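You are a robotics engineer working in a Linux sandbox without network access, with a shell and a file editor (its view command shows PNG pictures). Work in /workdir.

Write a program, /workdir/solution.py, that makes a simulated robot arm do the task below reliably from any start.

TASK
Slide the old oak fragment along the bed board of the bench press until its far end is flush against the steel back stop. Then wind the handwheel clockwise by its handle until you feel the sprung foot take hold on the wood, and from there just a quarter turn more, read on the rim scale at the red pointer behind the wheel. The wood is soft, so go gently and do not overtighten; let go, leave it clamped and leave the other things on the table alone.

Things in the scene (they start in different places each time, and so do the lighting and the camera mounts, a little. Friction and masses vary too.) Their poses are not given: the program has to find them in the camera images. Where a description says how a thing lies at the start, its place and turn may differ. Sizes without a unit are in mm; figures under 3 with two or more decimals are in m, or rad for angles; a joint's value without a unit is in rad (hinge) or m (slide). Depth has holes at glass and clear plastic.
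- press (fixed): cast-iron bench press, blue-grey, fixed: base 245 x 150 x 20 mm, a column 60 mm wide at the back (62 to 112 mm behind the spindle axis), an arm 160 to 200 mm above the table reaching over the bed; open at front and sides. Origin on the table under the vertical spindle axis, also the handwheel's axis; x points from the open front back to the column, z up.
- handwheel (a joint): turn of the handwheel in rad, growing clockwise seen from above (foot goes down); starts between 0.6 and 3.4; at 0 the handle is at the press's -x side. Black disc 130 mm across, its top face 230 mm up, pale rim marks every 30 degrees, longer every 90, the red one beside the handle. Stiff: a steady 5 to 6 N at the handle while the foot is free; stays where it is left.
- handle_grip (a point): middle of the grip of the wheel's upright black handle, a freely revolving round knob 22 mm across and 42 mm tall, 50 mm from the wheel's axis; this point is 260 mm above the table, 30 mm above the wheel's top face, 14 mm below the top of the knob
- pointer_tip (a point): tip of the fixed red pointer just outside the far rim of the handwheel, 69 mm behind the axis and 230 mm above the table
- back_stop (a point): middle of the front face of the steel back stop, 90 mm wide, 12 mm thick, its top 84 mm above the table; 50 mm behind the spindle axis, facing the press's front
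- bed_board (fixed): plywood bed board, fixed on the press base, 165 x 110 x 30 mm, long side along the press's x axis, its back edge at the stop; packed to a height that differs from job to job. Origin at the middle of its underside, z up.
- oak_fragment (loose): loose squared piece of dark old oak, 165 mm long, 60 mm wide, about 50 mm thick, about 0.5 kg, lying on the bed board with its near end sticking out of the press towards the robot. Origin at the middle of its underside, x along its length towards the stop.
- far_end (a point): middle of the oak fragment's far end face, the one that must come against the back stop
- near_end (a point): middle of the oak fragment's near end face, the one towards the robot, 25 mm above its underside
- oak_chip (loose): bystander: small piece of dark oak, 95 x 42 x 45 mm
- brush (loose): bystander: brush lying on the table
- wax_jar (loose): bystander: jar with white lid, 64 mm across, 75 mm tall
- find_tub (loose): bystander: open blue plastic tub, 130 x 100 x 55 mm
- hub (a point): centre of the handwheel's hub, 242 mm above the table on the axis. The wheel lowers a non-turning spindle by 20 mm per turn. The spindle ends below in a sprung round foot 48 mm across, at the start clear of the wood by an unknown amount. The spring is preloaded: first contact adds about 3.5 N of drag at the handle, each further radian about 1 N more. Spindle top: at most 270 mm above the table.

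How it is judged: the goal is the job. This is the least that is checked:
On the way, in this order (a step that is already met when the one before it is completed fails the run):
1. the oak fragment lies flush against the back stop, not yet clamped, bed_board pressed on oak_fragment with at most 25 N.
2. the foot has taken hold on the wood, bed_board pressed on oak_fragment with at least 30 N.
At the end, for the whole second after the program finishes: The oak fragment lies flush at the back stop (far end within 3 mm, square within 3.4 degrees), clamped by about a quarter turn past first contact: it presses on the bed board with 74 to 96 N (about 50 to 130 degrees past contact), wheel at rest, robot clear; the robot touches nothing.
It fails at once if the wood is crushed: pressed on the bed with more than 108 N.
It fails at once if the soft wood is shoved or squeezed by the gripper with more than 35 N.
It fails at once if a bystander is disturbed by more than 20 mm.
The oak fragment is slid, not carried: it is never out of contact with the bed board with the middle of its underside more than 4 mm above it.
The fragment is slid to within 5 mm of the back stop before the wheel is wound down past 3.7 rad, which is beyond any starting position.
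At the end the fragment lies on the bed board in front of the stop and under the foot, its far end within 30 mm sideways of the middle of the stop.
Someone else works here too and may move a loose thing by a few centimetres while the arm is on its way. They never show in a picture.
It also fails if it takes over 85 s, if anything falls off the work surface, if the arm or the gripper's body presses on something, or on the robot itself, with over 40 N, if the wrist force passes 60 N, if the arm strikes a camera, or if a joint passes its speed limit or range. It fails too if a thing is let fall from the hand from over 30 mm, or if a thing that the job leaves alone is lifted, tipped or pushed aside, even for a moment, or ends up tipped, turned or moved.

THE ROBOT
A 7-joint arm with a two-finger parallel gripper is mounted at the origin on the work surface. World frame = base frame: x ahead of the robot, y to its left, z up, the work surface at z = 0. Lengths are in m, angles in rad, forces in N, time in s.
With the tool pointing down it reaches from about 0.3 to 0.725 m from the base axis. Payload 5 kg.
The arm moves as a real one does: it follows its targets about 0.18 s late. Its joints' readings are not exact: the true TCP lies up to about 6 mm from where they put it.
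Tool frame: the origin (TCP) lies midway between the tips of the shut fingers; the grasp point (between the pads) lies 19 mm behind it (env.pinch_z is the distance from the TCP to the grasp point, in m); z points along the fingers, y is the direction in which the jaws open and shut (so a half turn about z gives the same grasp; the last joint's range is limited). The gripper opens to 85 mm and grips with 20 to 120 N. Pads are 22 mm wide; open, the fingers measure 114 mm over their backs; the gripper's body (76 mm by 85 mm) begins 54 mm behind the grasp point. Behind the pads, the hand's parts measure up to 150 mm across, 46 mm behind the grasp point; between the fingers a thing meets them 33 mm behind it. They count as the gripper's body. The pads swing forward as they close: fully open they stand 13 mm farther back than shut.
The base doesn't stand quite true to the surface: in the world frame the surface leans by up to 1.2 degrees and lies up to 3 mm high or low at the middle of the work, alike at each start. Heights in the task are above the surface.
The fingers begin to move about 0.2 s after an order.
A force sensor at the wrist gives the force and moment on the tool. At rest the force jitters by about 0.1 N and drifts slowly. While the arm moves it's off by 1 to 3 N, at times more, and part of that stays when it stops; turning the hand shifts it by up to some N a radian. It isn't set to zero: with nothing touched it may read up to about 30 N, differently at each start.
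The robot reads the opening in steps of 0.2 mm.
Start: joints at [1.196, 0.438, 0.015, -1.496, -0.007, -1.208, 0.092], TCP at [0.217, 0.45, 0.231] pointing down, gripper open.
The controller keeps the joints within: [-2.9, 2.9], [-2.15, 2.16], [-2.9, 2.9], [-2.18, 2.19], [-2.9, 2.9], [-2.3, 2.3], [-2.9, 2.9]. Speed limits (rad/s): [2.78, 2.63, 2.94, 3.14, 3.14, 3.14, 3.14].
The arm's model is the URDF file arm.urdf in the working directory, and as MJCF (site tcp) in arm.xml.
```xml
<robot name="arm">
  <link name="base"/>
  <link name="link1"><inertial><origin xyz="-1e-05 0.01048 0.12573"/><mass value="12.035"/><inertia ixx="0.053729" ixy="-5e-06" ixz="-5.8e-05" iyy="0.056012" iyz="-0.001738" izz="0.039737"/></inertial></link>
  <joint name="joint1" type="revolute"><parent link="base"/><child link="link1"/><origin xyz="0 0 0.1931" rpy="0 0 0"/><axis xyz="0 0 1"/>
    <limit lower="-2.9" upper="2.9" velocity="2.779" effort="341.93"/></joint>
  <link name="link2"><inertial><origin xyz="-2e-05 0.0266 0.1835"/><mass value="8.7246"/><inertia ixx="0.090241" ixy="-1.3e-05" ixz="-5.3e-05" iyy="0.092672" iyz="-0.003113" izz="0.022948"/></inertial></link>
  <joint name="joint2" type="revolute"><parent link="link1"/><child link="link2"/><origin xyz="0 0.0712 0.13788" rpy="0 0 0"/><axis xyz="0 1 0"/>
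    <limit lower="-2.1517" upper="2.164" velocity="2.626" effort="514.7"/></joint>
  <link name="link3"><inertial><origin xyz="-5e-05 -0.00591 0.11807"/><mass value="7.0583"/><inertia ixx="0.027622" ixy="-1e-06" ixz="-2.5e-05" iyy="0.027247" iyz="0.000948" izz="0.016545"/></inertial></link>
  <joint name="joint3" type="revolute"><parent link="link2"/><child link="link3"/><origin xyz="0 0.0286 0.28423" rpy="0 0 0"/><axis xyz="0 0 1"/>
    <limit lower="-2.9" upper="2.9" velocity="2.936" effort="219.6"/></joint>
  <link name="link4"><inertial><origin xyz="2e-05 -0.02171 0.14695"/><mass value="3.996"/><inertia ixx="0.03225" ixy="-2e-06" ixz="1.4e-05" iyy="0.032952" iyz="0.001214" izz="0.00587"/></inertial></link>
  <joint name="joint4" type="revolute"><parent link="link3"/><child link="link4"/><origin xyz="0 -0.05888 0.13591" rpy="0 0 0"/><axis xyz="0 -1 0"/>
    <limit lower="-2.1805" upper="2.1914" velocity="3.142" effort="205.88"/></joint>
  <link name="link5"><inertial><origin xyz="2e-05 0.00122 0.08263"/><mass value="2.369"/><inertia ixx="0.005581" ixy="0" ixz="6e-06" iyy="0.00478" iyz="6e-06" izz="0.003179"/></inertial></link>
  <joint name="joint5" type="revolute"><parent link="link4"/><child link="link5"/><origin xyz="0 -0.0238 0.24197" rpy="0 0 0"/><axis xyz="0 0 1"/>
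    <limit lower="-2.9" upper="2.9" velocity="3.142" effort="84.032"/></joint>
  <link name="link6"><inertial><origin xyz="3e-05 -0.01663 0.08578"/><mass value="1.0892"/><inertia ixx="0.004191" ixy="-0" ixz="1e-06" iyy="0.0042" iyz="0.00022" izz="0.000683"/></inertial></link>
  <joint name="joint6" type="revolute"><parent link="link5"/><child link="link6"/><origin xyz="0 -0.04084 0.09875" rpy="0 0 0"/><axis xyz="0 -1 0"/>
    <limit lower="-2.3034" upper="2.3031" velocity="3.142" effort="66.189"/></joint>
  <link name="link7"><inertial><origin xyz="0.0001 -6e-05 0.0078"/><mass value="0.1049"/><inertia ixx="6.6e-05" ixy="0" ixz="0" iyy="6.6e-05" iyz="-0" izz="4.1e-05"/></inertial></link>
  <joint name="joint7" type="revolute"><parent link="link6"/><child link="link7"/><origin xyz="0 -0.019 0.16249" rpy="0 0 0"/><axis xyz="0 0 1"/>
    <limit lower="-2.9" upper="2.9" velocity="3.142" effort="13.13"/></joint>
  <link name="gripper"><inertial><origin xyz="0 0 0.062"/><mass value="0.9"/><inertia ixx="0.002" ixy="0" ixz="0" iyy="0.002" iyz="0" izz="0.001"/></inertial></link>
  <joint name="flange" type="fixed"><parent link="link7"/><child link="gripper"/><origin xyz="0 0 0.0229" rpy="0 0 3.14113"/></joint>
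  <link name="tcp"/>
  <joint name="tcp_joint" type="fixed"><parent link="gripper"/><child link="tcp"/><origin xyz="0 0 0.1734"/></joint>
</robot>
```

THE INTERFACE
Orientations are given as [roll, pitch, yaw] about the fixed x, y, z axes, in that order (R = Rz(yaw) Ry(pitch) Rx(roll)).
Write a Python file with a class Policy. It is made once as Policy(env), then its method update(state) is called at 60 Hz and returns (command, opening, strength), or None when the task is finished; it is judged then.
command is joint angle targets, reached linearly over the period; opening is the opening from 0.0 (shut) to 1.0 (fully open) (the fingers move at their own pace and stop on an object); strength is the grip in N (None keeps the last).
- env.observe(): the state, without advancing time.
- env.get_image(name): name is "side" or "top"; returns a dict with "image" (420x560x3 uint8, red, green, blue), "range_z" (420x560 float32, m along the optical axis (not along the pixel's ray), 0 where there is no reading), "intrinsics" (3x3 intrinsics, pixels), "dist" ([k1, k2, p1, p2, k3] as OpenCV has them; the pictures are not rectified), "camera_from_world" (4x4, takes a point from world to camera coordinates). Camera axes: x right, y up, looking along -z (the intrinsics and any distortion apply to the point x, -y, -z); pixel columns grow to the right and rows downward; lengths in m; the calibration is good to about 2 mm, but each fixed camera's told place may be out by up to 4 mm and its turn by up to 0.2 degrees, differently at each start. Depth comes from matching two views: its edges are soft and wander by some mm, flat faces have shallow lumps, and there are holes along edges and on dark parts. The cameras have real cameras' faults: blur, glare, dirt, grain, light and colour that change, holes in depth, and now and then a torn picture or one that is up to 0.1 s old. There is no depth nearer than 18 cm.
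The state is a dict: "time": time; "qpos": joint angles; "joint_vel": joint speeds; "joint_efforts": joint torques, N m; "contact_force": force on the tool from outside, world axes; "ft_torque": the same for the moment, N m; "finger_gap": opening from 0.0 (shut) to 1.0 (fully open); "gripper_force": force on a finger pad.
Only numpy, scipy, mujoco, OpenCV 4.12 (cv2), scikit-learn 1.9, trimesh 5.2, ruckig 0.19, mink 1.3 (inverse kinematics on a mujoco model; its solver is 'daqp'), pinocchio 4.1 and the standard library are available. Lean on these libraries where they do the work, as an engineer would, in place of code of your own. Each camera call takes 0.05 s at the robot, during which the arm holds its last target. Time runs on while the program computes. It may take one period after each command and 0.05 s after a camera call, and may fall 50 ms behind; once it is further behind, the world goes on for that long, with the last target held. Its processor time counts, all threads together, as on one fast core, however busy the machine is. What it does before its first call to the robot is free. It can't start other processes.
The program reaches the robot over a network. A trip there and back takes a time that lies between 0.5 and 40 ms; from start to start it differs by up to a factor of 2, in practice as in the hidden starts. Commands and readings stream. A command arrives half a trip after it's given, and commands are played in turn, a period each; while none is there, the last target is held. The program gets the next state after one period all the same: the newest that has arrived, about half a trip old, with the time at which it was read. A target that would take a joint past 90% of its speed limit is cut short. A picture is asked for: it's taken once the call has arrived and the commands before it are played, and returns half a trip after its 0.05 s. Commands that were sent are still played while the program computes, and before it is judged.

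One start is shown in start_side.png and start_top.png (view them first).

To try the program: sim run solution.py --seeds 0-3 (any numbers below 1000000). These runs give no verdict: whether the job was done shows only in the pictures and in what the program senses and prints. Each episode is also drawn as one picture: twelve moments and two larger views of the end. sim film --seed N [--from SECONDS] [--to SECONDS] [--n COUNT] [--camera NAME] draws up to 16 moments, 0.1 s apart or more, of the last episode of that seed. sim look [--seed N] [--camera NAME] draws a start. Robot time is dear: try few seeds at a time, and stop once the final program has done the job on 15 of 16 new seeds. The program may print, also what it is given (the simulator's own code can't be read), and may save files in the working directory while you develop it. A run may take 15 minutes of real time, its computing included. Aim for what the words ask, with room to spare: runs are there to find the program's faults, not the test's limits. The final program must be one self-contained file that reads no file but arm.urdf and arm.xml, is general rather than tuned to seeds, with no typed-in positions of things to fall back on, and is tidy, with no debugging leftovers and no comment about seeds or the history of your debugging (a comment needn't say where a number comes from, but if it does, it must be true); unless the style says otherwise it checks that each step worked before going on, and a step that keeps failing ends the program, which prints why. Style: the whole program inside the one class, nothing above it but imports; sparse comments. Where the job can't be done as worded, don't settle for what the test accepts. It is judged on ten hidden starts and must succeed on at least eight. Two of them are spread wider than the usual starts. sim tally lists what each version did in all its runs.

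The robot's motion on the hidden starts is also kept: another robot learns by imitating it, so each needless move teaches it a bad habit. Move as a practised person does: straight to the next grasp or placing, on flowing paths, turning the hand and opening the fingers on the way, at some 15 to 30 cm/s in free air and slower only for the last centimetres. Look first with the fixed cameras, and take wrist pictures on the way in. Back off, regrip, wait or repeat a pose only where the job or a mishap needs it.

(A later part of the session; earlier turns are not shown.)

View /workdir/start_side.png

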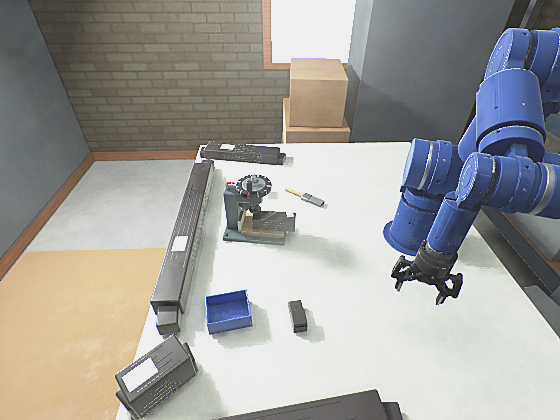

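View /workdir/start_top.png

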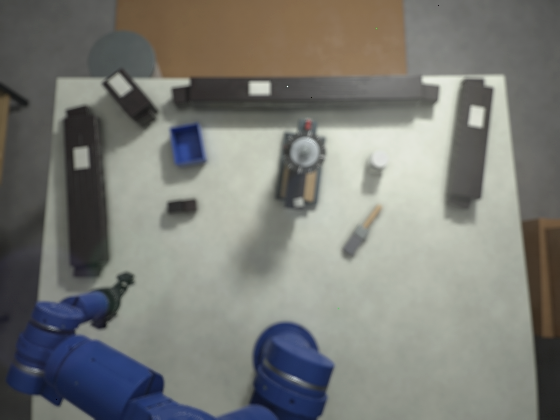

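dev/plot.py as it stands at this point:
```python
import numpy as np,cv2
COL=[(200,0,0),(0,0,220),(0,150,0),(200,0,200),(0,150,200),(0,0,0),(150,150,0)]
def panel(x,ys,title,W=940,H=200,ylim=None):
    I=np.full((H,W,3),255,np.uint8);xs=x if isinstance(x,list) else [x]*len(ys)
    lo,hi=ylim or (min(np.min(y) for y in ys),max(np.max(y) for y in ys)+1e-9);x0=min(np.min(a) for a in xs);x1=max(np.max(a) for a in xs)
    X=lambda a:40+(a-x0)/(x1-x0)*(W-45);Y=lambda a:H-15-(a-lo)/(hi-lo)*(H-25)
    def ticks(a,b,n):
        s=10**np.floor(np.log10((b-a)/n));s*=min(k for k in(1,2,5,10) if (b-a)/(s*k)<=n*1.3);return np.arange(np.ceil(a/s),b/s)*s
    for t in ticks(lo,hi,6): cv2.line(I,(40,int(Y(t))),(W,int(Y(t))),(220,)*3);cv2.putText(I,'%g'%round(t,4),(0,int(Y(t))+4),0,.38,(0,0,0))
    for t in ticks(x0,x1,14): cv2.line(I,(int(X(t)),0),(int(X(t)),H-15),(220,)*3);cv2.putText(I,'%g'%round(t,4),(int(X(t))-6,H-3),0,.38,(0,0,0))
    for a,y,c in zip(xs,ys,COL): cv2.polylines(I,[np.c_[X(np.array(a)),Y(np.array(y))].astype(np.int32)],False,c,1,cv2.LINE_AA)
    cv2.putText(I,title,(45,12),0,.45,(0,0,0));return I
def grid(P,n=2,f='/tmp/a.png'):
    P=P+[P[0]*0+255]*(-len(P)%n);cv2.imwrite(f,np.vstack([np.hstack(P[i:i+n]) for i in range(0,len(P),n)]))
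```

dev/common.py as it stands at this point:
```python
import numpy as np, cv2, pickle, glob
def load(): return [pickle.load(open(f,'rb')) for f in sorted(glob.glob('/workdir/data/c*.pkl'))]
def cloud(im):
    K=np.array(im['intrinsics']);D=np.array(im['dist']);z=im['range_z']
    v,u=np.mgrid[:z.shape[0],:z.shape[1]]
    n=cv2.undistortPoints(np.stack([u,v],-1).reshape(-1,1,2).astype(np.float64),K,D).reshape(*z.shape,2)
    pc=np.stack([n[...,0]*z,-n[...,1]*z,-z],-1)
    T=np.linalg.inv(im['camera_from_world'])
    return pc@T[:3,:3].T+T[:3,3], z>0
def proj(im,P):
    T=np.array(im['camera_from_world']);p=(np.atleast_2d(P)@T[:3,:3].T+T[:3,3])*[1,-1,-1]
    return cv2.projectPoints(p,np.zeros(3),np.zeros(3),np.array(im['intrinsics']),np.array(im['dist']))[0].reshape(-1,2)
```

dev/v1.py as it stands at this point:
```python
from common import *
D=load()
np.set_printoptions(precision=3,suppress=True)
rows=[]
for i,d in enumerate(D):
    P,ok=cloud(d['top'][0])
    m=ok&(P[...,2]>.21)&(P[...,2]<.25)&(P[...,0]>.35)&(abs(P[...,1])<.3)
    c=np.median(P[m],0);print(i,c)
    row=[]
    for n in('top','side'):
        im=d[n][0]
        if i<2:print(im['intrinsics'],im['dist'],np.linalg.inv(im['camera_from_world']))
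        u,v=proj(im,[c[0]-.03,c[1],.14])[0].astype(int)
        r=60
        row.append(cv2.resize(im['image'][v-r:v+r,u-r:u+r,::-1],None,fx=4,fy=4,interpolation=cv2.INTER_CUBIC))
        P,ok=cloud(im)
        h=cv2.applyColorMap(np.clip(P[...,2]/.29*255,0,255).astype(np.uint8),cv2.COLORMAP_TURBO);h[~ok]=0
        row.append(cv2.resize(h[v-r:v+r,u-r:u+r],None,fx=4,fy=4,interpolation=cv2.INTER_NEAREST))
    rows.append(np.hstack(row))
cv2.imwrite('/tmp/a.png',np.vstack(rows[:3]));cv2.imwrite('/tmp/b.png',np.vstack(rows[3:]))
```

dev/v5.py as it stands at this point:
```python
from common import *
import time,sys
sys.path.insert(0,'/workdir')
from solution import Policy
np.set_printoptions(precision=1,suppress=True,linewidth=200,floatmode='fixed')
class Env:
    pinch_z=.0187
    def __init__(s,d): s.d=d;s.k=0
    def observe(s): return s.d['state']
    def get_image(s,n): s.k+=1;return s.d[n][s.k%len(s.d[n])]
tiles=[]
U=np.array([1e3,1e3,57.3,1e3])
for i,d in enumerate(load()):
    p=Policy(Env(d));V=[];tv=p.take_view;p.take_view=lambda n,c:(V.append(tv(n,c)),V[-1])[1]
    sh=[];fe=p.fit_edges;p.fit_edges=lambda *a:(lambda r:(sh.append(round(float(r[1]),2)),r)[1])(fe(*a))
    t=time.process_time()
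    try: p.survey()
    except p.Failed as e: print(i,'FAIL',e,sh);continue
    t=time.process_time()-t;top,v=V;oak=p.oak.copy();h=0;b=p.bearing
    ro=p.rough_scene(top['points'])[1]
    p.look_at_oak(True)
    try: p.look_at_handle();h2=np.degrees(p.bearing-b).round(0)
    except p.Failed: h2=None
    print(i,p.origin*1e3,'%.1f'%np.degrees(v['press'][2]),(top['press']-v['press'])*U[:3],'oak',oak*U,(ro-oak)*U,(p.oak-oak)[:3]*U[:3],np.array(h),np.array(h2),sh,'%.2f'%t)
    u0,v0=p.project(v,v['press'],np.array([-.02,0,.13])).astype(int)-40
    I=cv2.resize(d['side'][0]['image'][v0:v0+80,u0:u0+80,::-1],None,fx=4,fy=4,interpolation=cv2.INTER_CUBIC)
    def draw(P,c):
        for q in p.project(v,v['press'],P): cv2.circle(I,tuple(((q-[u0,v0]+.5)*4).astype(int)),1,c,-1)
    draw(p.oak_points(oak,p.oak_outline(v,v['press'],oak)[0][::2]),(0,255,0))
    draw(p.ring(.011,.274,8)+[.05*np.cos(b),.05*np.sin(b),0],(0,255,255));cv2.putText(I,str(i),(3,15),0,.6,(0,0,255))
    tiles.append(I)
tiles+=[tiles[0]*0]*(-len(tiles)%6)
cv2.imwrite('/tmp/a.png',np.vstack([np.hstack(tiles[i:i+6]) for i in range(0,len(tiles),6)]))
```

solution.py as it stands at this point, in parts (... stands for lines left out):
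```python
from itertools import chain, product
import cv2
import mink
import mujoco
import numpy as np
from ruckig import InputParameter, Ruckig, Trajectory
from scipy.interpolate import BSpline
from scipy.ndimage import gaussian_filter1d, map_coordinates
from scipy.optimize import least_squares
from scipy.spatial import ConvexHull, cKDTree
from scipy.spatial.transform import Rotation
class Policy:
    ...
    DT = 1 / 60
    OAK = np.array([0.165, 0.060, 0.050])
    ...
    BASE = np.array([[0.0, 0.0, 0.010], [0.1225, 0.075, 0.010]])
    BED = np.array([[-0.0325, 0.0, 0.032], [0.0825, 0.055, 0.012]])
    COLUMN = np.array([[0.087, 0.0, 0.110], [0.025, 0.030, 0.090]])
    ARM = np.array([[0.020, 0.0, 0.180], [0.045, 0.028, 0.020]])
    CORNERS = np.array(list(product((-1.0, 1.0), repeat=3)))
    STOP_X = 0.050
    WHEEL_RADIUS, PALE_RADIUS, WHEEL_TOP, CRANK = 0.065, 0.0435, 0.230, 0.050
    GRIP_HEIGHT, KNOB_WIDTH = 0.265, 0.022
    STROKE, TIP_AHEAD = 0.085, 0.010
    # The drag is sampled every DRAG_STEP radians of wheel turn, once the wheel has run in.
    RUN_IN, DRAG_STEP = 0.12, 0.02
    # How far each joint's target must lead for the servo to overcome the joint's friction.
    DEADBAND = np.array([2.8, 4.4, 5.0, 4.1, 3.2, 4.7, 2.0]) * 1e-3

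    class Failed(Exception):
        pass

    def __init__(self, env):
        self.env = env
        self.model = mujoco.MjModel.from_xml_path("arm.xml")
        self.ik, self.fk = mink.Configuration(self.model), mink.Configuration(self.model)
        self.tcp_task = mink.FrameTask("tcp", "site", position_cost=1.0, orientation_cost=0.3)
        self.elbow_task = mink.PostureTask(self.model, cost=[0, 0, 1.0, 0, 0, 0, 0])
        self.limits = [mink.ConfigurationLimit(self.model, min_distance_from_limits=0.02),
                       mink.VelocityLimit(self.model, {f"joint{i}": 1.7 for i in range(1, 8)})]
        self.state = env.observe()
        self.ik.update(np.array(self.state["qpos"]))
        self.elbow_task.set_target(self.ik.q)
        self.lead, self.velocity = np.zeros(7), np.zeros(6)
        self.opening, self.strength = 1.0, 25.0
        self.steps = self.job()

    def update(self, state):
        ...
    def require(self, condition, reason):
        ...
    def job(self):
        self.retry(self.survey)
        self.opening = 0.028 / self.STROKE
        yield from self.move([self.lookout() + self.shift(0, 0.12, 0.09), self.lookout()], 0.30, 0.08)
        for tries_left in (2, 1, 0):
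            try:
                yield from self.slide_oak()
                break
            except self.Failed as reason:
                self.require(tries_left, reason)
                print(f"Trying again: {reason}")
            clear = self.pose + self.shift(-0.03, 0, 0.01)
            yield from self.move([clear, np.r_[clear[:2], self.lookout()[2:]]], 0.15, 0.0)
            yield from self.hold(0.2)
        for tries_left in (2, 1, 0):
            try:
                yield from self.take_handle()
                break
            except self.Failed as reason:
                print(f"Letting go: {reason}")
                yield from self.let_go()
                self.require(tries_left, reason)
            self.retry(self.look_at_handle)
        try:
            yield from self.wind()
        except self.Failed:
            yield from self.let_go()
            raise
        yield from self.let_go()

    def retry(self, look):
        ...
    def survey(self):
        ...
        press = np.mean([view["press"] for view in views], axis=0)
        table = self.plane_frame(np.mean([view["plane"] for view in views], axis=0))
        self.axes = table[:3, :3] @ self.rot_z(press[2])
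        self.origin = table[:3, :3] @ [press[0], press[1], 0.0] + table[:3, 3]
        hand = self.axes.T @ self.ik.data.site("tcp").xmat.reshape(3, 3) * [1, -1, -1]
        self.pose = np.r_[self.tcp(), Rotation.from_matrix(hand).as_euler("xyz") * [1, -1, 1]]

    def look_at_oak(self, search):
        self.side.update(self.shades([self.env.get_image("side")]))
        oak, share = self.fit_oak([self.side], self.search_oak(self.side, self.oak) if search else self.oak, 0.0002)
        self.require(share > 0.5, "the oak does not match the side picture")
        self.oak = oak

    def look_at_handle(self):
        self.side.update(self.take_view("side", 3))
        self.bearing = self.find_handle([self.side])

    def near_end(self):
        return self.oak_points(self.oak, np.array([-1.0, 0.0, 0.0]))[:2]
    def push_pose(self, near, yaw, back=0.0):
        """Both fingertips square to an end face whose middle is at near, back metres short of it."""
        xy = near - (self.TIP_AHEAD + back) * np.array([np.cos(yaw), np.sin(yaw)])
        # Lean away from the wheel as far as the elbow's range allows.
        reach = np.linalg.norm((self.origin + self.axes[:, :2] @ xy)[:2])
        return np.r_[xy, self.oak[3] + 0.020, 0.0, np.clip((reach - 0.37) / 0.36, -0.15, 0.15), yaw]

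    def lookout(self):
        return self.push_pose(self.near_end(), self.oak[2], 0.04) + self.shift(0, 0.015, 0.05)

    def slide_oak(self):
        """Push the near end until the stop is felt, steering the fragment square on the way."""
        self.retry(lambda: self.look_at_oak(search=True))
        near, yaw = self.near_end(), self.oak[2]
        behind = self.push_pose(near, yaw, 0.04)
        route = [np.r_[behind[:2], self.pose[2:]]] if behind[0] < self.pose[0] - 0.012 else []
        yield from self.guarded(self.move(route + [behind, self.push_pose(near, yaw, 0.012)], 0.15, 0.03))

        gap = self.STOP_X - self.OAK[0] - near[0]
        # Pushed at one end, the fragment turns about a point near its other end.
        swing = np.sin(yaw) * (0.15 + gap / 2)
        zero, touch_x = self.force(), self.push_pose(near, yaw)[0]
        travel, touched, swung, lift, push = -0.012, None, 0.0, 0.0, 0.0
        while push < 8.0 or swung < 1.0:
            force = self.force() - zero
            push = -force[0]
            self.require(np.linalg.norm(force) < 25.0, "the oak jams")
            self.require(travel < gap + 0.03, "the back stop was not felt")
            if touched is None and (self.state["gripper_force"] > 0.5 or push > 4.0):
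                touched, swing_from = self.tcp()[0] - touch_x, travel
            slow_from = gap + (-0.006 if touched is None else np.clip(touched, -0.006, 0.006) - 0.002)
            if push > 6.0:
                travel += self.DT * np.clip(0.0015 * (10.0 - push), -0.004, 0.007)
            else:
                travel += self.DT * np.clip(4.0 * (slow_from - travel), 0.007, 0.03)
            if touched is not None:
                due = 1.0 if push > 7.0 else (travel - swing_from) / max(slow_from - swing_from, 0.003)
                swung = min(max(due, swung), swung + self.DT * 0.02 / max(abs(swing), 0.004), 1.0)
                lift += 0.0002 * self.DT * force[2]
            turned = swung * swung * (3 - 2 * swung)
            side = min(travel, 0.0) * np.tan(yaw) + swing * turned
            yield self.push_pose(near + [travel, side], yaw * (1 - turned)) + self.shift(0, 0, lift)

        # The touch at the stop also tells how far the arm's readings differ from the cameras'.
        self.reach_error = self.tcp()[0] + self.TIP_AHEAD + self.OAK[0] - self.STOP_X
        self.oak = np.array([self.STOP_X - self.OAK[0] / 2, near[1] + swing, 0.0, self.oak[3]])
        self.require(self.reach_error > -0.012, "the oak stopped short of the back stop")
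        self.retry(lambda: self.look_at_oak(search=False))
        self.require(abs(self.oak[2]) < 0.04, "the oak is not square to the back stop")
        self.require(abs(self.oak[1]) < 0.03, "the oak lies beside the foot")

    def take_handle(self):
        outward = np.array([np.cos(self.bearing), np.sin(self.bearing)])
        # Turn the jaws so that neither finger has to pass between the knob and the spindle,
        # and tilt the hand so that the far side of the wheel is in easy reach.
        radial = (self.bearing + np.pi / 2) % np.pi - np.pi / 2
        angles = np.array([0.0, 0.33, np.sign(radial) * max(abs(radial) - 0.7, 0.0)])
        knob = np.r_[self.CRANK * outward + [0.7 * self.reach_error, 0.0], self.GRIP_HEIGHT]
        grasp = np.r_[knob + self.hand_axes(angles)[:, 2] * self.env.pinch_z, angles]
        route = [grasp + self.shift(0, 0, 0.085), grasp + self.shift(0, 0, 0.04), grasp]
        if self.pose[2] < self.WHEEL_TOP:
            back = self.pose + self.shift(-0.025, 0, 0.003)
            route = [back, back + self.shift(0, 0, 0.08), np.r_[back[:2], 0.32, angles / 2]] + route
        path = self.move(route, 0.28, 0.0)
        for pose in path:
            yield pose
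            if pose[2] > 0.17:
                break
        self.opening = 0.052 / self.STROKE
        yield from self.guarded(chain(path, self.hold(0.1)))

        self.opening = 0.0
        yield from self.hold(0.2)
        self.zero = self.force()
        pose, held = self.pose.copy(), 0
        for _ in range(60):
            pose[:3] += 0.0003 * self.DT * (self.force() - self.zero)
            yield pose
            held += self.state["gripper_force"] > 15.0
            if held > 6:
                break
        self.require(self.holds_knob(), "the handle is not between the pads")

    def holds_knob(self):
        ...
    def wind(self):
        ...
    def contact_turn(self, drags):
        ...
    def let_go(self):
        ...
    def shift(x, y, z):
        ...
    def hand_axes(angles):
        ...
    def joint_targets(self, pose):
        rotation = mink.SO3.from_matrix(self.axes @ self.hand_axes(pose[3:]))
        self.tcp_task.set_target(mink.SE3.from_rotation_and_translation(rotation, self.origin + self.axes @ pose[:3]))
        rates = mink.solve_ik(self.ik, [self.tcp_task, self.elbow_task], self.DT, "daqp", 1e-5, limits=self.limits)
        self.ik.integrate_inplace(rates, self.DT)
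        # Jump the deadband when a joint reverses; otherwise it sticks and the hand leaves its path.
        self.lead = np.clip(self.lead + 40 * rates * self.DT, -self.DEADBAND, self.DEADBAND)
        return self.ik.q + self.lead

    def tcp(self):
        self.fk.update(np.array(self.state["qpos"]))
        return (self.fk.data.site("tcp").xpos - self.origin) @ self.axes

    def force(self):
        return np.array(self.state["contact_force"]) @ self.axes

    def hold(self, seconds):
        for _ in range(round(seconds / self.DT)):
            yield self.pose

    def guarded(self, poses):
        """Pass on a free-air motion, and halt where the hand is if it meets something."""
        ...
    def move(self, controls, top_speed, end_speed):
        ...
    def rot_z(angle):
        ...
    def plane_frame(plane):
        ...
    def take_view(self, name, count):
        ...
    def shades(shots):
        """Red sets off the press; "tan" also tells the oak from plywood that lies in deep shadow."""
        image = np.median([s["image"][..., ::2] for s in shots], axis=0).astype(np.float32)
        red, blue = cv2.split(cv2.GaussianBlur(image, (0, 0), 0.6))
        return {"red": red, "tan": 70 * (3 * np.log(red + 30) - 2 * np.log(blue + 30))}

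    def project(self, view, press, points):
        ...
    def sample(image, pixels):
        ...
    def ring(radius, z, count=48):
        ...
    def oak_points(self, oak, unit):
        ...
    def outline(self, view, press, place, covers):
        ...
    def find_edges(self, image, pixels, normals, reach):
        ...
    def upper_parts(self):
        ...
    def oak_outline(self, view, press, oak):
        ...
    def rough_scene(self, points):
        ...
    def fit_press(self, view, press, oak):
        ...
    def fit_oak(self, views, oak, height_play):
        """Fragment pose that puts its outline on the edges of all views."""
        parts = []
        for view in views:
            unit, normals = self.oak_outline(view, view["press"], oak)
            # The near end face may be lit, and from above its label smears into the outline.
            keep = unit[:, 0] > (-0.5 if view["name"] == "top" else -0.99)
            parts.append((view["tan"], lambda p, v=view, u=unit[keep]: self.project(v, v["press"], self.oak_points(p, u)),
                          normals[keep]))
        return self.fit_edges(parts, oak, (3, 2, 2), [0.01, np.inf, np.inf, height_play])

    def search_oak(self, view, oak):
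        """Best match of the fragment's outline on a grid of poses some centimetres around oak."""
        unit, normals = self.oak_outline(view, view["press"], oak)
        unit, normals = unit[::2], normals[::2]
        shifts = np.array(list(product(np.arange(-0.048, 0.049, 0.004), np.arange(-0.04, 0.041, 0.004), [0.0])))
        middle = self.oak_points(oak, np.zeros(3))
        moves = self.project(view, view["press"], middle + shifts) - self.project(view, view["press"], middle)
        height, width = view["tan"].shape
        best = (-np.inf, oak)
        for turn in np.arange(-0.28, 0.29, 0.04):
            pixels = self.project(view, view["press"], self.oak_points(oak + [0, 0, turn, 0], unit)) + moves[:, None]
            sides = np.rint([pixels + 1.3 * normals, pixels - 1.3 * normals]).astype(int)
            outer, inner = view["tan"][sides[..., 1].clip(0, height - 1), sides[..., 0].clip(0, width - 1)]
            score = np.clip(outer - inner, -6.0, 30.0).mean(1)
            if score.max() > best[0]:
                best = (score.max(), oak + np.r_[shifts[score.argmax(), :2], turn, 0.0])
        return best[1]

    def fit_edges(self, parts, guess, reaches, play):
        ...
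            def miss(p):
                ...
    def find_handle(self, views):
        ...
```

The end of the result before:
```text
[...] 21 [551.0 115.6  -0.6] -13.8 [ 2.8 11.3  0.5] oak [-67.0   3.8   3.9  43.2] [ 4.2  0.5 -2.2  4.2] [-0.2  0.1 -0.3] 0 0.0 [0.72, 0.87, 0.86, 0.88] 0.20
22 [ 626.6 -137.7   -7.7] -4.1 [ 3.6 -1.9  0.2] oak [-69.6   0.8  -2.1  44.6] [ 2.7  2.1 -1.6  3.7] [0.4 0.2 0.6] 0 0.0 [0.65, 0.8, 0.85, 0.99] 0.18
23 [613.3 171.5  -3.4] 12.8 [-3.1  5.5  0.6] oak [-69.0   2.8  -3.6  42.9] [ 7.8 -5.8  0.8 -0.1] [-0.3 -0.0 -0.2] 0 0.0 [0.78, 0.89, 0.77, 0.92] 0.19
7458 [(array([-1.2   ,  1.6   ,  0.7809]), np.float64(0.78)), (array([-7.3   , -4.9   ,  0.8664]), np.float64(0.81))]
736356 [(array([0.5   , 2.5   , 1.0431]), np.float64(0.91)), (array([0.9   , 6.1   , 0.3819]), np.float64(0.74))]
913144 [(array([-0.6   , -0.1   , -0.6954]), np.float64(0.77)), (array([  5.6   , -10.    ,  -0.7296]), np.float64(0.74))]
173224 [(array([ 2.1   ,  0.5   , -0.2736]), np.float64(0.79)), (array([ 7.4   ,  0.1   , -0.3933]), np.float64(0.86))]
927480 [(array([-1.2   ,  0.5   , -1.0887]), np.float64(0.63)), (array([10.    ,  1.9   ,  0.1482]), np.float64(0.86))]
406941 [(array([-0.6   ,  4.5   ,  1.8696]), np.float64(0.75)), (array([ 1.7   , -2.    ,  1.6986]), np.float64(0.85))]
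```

```bash
cd /workdir; cat > dev/tz.py <<'E'
import pickle,sys,mujoco
from plot import *
m=mujoco.MjModel.from_xml_path('arm.xml');d=mujoco.MjData(m)
P=[]
for tag in sys.argv[1:]:
    D=pickle.load(open('logs/%s.pkl'%tag,'rb'));L=D['log']
    g=lambda k:np.array([l[k] for l in L])
    t,F,T,q,pad=g('time'),g('contact_force'),g('ft_torque'),g('qpos'),g('gripper_force')
    i=np.argmax(pad>.5);j=i+np.argmax((pad[i:]<.01)&(g('ph')[i:]=='take_handle'))
    F=F-F[i-20:i-3].mean(0);T=T-T[i-20:i-3].mean(0);f=[];tt=[]
    for k in range(i-20,j+5):
        d.qpos[:]=q[k];mujoco.mj_kinematics(m,d);R=d.site_xmat[0].reshape(3,3);f.append(F[k]@R);tt.append(T[k]@R)
    f,tt=np.array(f),np.array(tt);k=f[:,0].argmin();print(tag,f[k].round(1),tt[k].round(3),'lever z',(tt[k,1]/f[k,0]).round(3))
    tz=tt[:,2]-.011*f[:,1]
    P.append(panel(t[i-20:j+5],[f[:,0],f[:,1],f[:,2],tz/.018],tag+' tool fx fy fz, finger imbalance N',H=250,ylim=(-16,16)))
grid(P)
E
python dev/tz.py 7458 736356 913144 173224 927480 406941 378621 491862 221262
```

View /tmp/a.png

```text
7458 [-11.7  -3.  -13.3] [ 0.494 -2.124 -0.014] lever z 0.181
736356 [-11.6  -2.9 -13. ] [ 0.626 -2.154 -0.052] lever z 0.186
913144 [-12.6   6.8 -11.3] [-1.288 -2.201  0.105] lever z 0.175
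173224 [-11.6  -1.6 -11.5] [ 0.324 -2.093 -0.012] lever z 0.18
927480 [-11.5  -2.2 -12.8] [ 0.449 -2.06  -0.006] lever z 0.18
406941 [-11.7  -2.4 -10.7] [ 0.414 -2.144 -0.025] lever z 0.184
378621 [-11.4  -1.9  -9.6] [ 0.26  -2.006 -0.023] lever z 0.176
491862 [-12.3   0.4 -11.7] [-0.101 -2.184  0.037] lever z 0.178
221262 [-12.   -2.3 -11.8] [ 0.398 -2.199 -0.029] lever z 0.184
```

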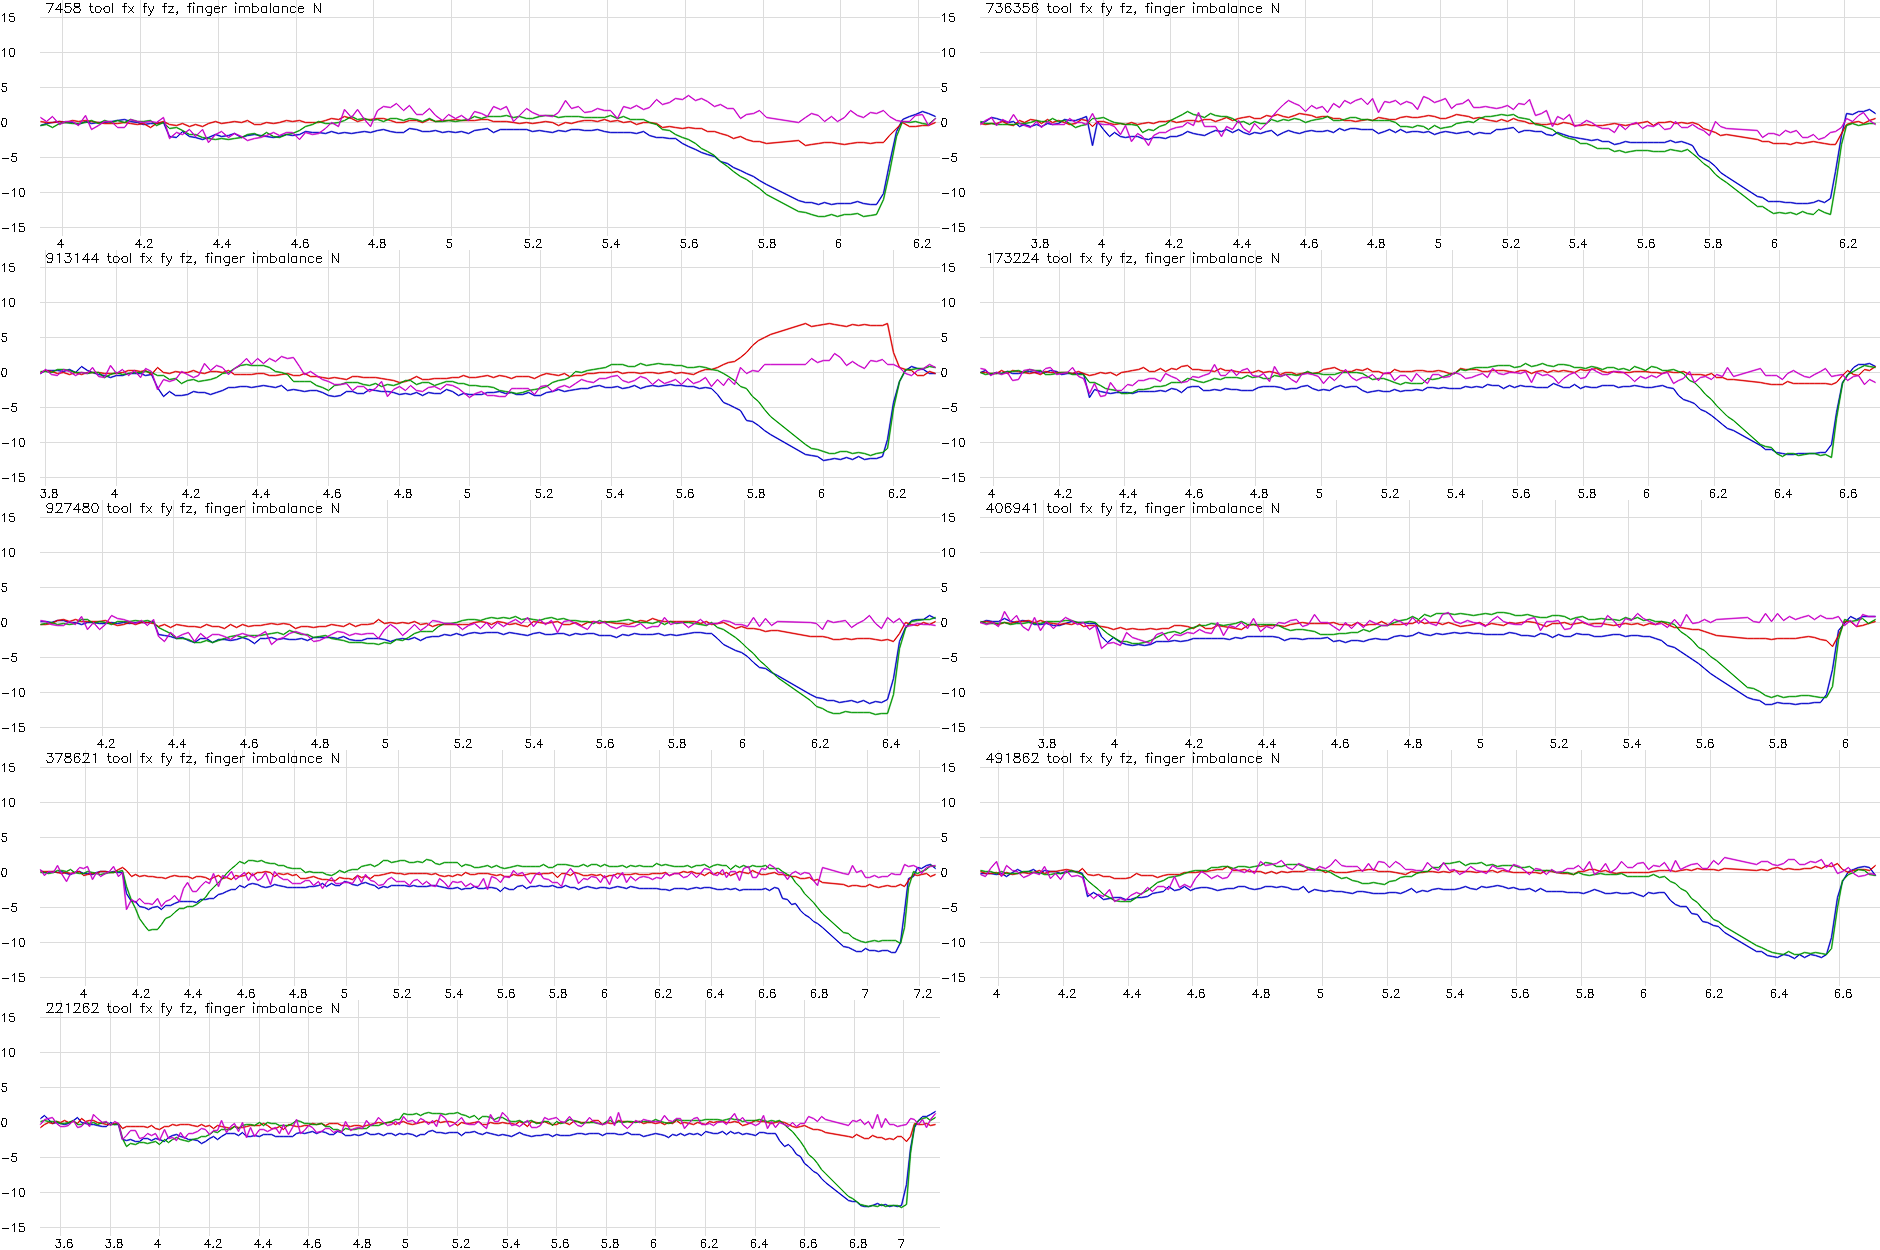

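```bash
cd /workdir; python - <<'E'
s=open('solution.py').read()
a=s.index('    def slide_oak(self)');b=s.index('    def take_handle')
s=s[:a]+'''    def slide_oak(self):
        """Push the near end until the stop is felt, steering the fragment square on the way."""
        self.retry(self.look_at_oak)
        near, yaw = self.near_end(), self.oak[2]
        behind = self.push_pose(near, yaw, 0.04)
        route = [np.r_[behind[:2], self.pose[2:]]] if behind[0] < self.pose[0] - 0.012 else []
        yield from self.guarded(self.move(route + [behind, self.push_pose(near, yaw, 0.012)], 0.15, 0.03))

        # Pushed at one end, the fragment turns about a point near its other end; it can also be
        # edged a little towards the middle of the stop.
        gap = self.STOP_X - self.OAK[0] - near[0]
        swing = np.sin(yaw) * (0.15 + gap / 2)
        aside = near[1] + swing
        swing -= np.sign(aside) * np.clip(abs(aside) - 0.01, 0.0, 0.15 * max(gap, 0.0))

        zero, zero_moment, touch_x = self.force(), self.moment(), self.push_pose(near, yaw)[0]
        travel, touched, swung, nudge, lift, seated = -0.012, None, 0.0, 0.0, 0.0, 0
        while seated < 4:
            force = self.force() - zero
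            push = -force[0]
            self.require(np.linalg.norm(force) < 26.0, "the oak jams")
            self.require(travel < gap + 0.03, "the back stop was not felt")
            self.require(abs(nudge) < 0.02, "the oak does not square up against the back stop")
            if touched is None and (self.state["gripper_force"] > 0.5 or push > 4.0):
                touched, swing_from = self.tcp()[0] - touch_x, travel

            slow_from = gap + (-0.006 if touched is None else np.clip(touched, -0.006, 0.006) - 0.002)
            if push > 5.0:
                travel += self.DT * np.clip(0.0012 * (10.5 - push), -0.004, 0.007)
            else:
                travel += self.DT * np.clip(4.0 * (slow_from - travel), 0.007, 0.03)
            if touched is not None:
                due = 1.0 if push > 7.0 else (travel - swing_from) / max(slow_from - swing_from, 0.003)
                swung = min(max(due, swung), swung + self.DT * 0.02 / max(abs(swing), 0.004), 1.0)
                lift += 0.0002 * self.DT * force[2]

            # The end face is square when both fingertips bear on it; if not, work it towards the loaded one.
            seated += 1
            if push < 7.0 or swung < 1.0:
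                seated = 0
            elif abs(offset := self.push_offset(force, self.moment() - zero_moment)) > 0.009:
                nudge, seated = nudge + 0.008 * self.DT * np.sign(offset), 0

            turned = swung * swung * (3 - 2 * swung)
            side = min(travel, 0.0) * np.tan(yaw) + swing * turned + nudge
            yield self.push_pose(near + [travel, side], yaw * (1 - turned)) + self.shift(0, 0, lift)

        # The touch at the stop also tells how far the arm's readings differ from the cameras'.
        self.reach_error = self.tcp()[0] + self.TIP_AHEAD + self.OAK[0] - self.STOP_X
        self.require(self.reach_error > -0.008, "the oak stopped short of the back stop")
        self.require(abs(self.pose[1]) < 0.033, "the oak lies beside the foot")

    def push_offset(self, force, moment):
        """How far to the left of the middle between the fingertips their push acts."""
        hand = self.hand_axes(self.pose[3:])
        force, moment = force @ hand, moment @ hand
        return (moment[2] - self.TIP_AHEAD * force[1]) / min(force[0], -1.0)

'''+s[b:]
a=s.index('    def look_at_oak');b=s.index('    def look_at_handle')
s=s[:a]+'''    def look_at_oak(self):
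        self.side.update(self.shades([self.env.get_image("side")]))
        oak, share = self.fit_oak([self.side], self.search_oak(self.side, self.oak), 0.0002)
        self.require(share > 0.45, "the oak does not match the side picture")
        self.oak = oak

'''+s[b:]
s=s.replace("-0.15, 0.15), yaw]","-0.15, 0.15), yaw + self.TWIST]")
s=s.replace("    STROKE, TIP_AHEAD = 0.085, 0.010\n","    STROKE, TIP_AHEAD = 0.085, 0.010\n    # The hand stands turned clockwise by this much from what the joints read.\n    TWIST = 0.016\n")
s=s.replace('''    def hold(self''','''    def moment(self):
        return np.array(self.state["ft_torque"]) @ self.axes

    def hold(self''')
s=s.replace('self.lead + 40 *','self.lead + 25 *').replace('= 1.0, 25.0','= 1.0, 20.0')
a=s.index("        self.opening = 0.0\n");b=s.index('        self.require(self.holds_knob(), "the handle is not')
s=s[:a]+'''        # Close gently over the last millimetres, and give way to the knob as the pads meet it.
        self.opening = 0.032 / self.STROKE
        yield from self.hold(0.15)
        self.zero = self.force()
        pose, held = self.pose.copy(), 0
        for _ in range(90):
            self.opening = max(self.opening - 0.6 * self.DT, 0.0)
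            pose[:3] += 0.0003 * self.DT * (self.force() - self.zero)
            yield pose
            held += self.state["gripper_force"] > 12.0
            if held > 4:
                break
        self.opening = 0.0
'''+s[b:]
s=s.replace("70 * (3 * np.log(red + 30) - 2 * np.log(blue + 30))","70 * (4 * np.log(red + 15) - 3 * np.log(blue + 15))")
open('solution.py','w').write(s)
E
sed -i 's/p.look_at_oak(True)/p.look_at_oak()/' dev/v5.py; OMP_NUM_THREADS=1 python dev/v5.py | cut -d'k' -f2
cat > dev/diff.py <<'E'
from common import *
import sys
T=[]
for t in sys.argv[1:]:
    d=pickle.load(open('logs/%s.pkl'%t,'rb'));a=d['shots'][3][2]['image'];b=d['end'][0][1]['image']
    f=lambda x:cv2.equalizeHist(cv2.cvtColor(x,cv2.COLOR_RGB2GRAY))*0+np.clip(cv2.cvtColor(x,cv2.COLOR_RGB2GRAY)*(190./np.median(x[250:380,300:380])),0,255).astype(np.uint8)
    I=np.dstack([f(b),f(b),f(a)])[120:400,130:410];I=cv2.resize(I,None,fx=1.6,fy=1.6);cv2.putText(I,t,(3,15),0,.6,(0,255,0));T.append(I)
T+=[T[0]*0]*(-len(T)%4)
cv2.imwrite('/tmp/b.png',np.vstack([np.hstack(T[i:i+4]) for i in range(0,len(T),4)]))
E
python dev/diff.py 7458 736356 913144 173224 927480 406941 378621 491862 221262
```

View /tmp/b.png

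```text
 [-61.0  -7.8   0.3  42.4] [5.5 2.0 8.1 0.5] [ 0.6 -0.4 -0.7] 0 -0.0 [0.88, 0.8, 0.82, 0.99] 0.22
 [-61.4   6.0  -5.3  42.3] [2.9 3.1 0.8 2.7] [-0.1  0.2 -0.0] 0 0.0 [0.75, 0.85, 0.89, 0.86] 0.20
 [-67.1  -0.3  -3.4  37.3] [ 2.8  8.7 -0.3  2.2] [-0.5  0.0 -0.3] 0 -0.0 [0.76, 0.88, 0.86, 0.98] 0.20
 [-67.0  -7.7   1.0  45.6] [10.0  3.3  1.4  0.1] [ 0.1  0.1 -0.4] 0 11.0 [0.83, 0.87, 0.89, 0.86] 0.19
 [-55.7  -1.2   0.1  44.5] [ 1.4  5.8 -1.3  1.6] [16.8  0.2 -0.5] 0 -0.0 [0.66, 0.88, 0.84, 0.81] 0.18
 [-73.1  10.0  -3.4  41.4] [ 4.6  5.4 -0.3  2.8] [-0.1 -0.1 -0.1] 0 -0.0 [0.81, 0.74, 0.87, 0.75] 0.18
 [-64.9  -1.0   2.2  42.1] [ 9.9  3.9  1.3 -0.2] [-0.3  0.1  0.2] 0 0.0 [0.71, 0.72, 0.8, 0.73] 0.18
 [-55.8  -7.8   2.0  42.9] [ 5.3  3.8 -2.2  3.9] [ 0.1  0.0 -0.2] 0 -0.0 [0.8, 0.86, 1.0, 1.0] 0.18
 [-59.2  -8.8  -2.8  41.5] [4.3 7.0 4.4 3.9] [-0.8  0.7  0.0] 0 0.0 [0.77, 0.83, 0.82, 0.82] 0.20
 [-53.6  -7.2  -1.7  42.7] [ 2.6 -0.5 -0.5  3.1] [ 0.2  0.1 -0.2] 0 -0.0 [0.89, 0.9, 0.97, 0.98] 0.18
 [-62.2  -5.4   2.5  43.8] [1.1 1.7 1.4 3.1] [ 0.6  0.1 -0.1] 0 -0.0 [0.67, 0.8, 0.94, 0.98] 0.20
 [-59.6   7.9   0.7  45.2] [ 4.6 -0.4 -6.6 -0.4] [-0.2 -0.4 -0.0] 0 0.0 [0.89, 0.81, 0.71, 0.92] 0.19
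 [-68.9  -8.8  -4.8  41.0] [ 4.5 -1.0  2.5  1.0] [-0.2 -0.0 -0.5] 0 -0.0 [0.9, 0.77, 0.87, 0.92] 0.20
 [-74.3   4.7  -3.2  39.6] [ 4.4  3.2 -2.1  4.0] [-0.4  0.1 -0.4] 0 0.0 [0.88, 0.82, 0.89, 0.91] 0.20
 [-65.4   0.6   0.8  40.3] [ 3.2  4.7 -0.1  1.1] [0.0 0.0 0.1] 0 -0.0 [0.8, 0.79, 0.98, 0.98] 0.20
 [-72.1  -1.8  -3.0  39.1] [6.6 3.1 0.0 0.5] [0.1 0.4 0.2] 0 -0.0 [0.83, 0.78, 0.84, 0.98] 0.20
 [-62.8   9.9   0.4  39.2] [6.0 3.6 0.6 2.5] [0.3 0.2 0.3] 0 -0.0 [0.81, 0.8, 0.94, 0.93] 0.19
 [-75.6  -8.9   1.3  42.9] [11.7 10.1  0.7  2.8] [0.8 0.1 0.1] 0 0.0 [0.77, 0.81, 0.61, 0.8] 0.20
 [-79.1   5.7   0.8  44.0] [13.1  1.8 -5.0 -0.5] [ 0.1 -0.2 -0.4] 0 -0.0 [0.84, 0.85, 0.73, 0.94] 0.20
 [-58.3 -10.1  -6.6  39.7] [ 8.2  2.9 -1.6  3.1] [-0.2 -0.2  0.2] 0 -0.0 [0.6, 0.79, 0.74, 0.9] 0.21
 [-72.6  -2.6  -3.5  41.4] [4.6 2.4 1.3 4.1] [1.2 0.1 0.1] 0 -0.0 [0.72, 0.8, 0.94, 0.95] 0.18
 [-67.4   7.8   3.9  47.4] [ 4.6 -3.5 -2.2 -0.1] [-0.1 -0.0 -0.3] 0 0.0 [0.72, 0.87, 0.79, 0.89] 0.19
 [-69.7   4.2  -2.1  47.6] [ 2.9 -1.2 -1.6  0.8] [0.3 0.1 0.6] 0 0.0 [0.65, 0.8, 0.8, 0.97] 0.19
 [-68.8   2.7  -3.6  42.7] [ 7.6 -5.6  0.9  0.0] [-0.4 -0.0 -0.2] 0 0.0 [0.78, 0.89, 0.89, 0.92] 0.20
```

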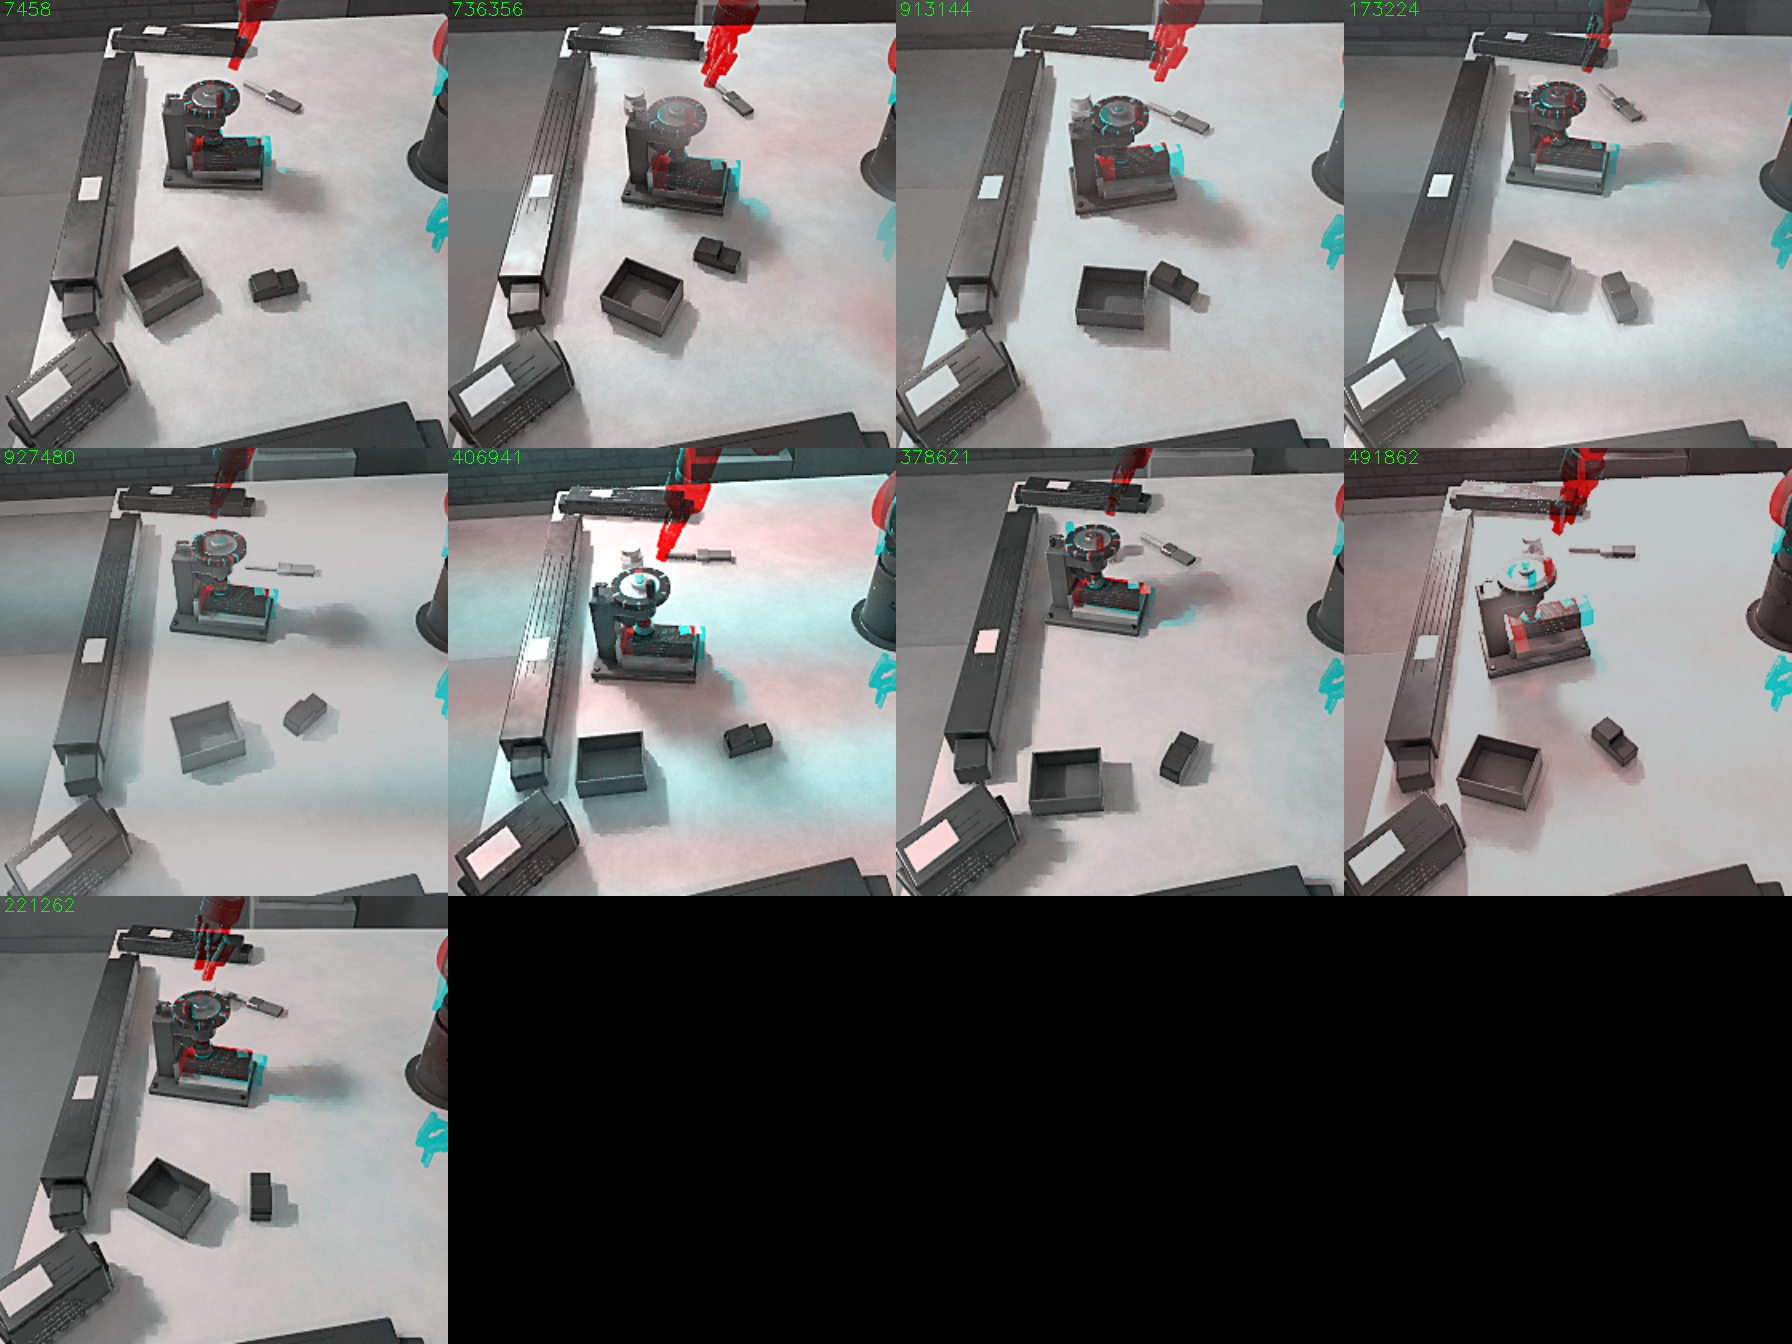

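```bash
cd /workdir; cat > dev/v6.py <<'E'
from common import *
import time,sys
src=open('solution.py').read()
np.set_printoptions(precision=1,suppress=True,linewidth=200,floatmode='fixed')
class Env:
    pinch_z=.0187
    def __init__(s,d): s.d=d;s.k=0
    def observe(s): return s.d['state']
    def get_image(s,n): s.k+=1;return s.d[n][s.k%len(s.d[n])]
D=load()
for f in sorted(glob.glob('logs/*.pkl')):
    d=pickle.load(open(f,'rb'));S=[x[2] for x in d['shots']];D.append(dict(state=d['log'][0],top=S[:3],side=S[3:7]))
U=np.array([1e3,1e3,57.3])
def run(name,s):
    g={};exec(s,g);P=g['Policy'];E=[];rng=np.random.default_rng(0)
    for i,d in enumerate(D):
        p=P(Env(d));p.survey();o=p.oak.copy()
        for k in range(6):
            p.oak=o+(k>0)*rng.uniform(-1,1,4)*[.035,.03,.15,0];t=time.process_time()
            try: p.look_at_oak();e=(p.oak-o)[:3]*U
            except p.Failed: e=np.full(3,99.)
            t=time.process_time()-t
            E.append(e)
            if (abs(e)>[6,5,2.5]).any(): print('   ',i,k,e)
    print(name,np.percentile(np.abs(E),[50,95],axis=0).ravel(),round(t,3))
run('now',src)
if len(sys.argv)>1:
    s=src.replace('''outer, inner = view["tan"][sides[..., 1].clip(0, height - 1), sides[..., 0].clip(0, width - 1)]''','''outer, inner = shade[sides[..., 1].clip(0, height - 1), sides[..., 0].clip(0, width - 1)]''').replace('-6.0, 30.0).mean(1)','-6.0, 30.0).mean((1, 2))').replace('        best = (-np.inf, oak)','        best = (-np.inf, oak); shade = np.dstack([view["tan"], 70 * np.log(view["red"] + 15)])')
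    run('both',s)
    s=s.replace('else -0.99)','else -1.1)');run('both+near',s)
    run('tan+near',src.replace('else -0.99)','else -1.1)'))
E
OMP_NUM_THREADS=1 python dev/v6.py 1
```

```text
    4 0 [16.8  0.2 -0.5]
    4 4 [14.9  0.1 -0.1]
    26 1 [40.5 -1.6  2.6]
now [0.2 0.1 0.2 1.5 0.7 0.8] 0.029
    26 5 [40.4 -1.8  2.6]
both [0.2 0.1 0.2 1.5 0.6 0.8] 0.035
    26 5 [39.5 -2.1  2.4]
both+near [0.1 0.1 0.3 0.6 0.7 0.7] 0.038
tan+near [0.1 0.1 0.3 0.7 0.7 0.9] 0.028
```

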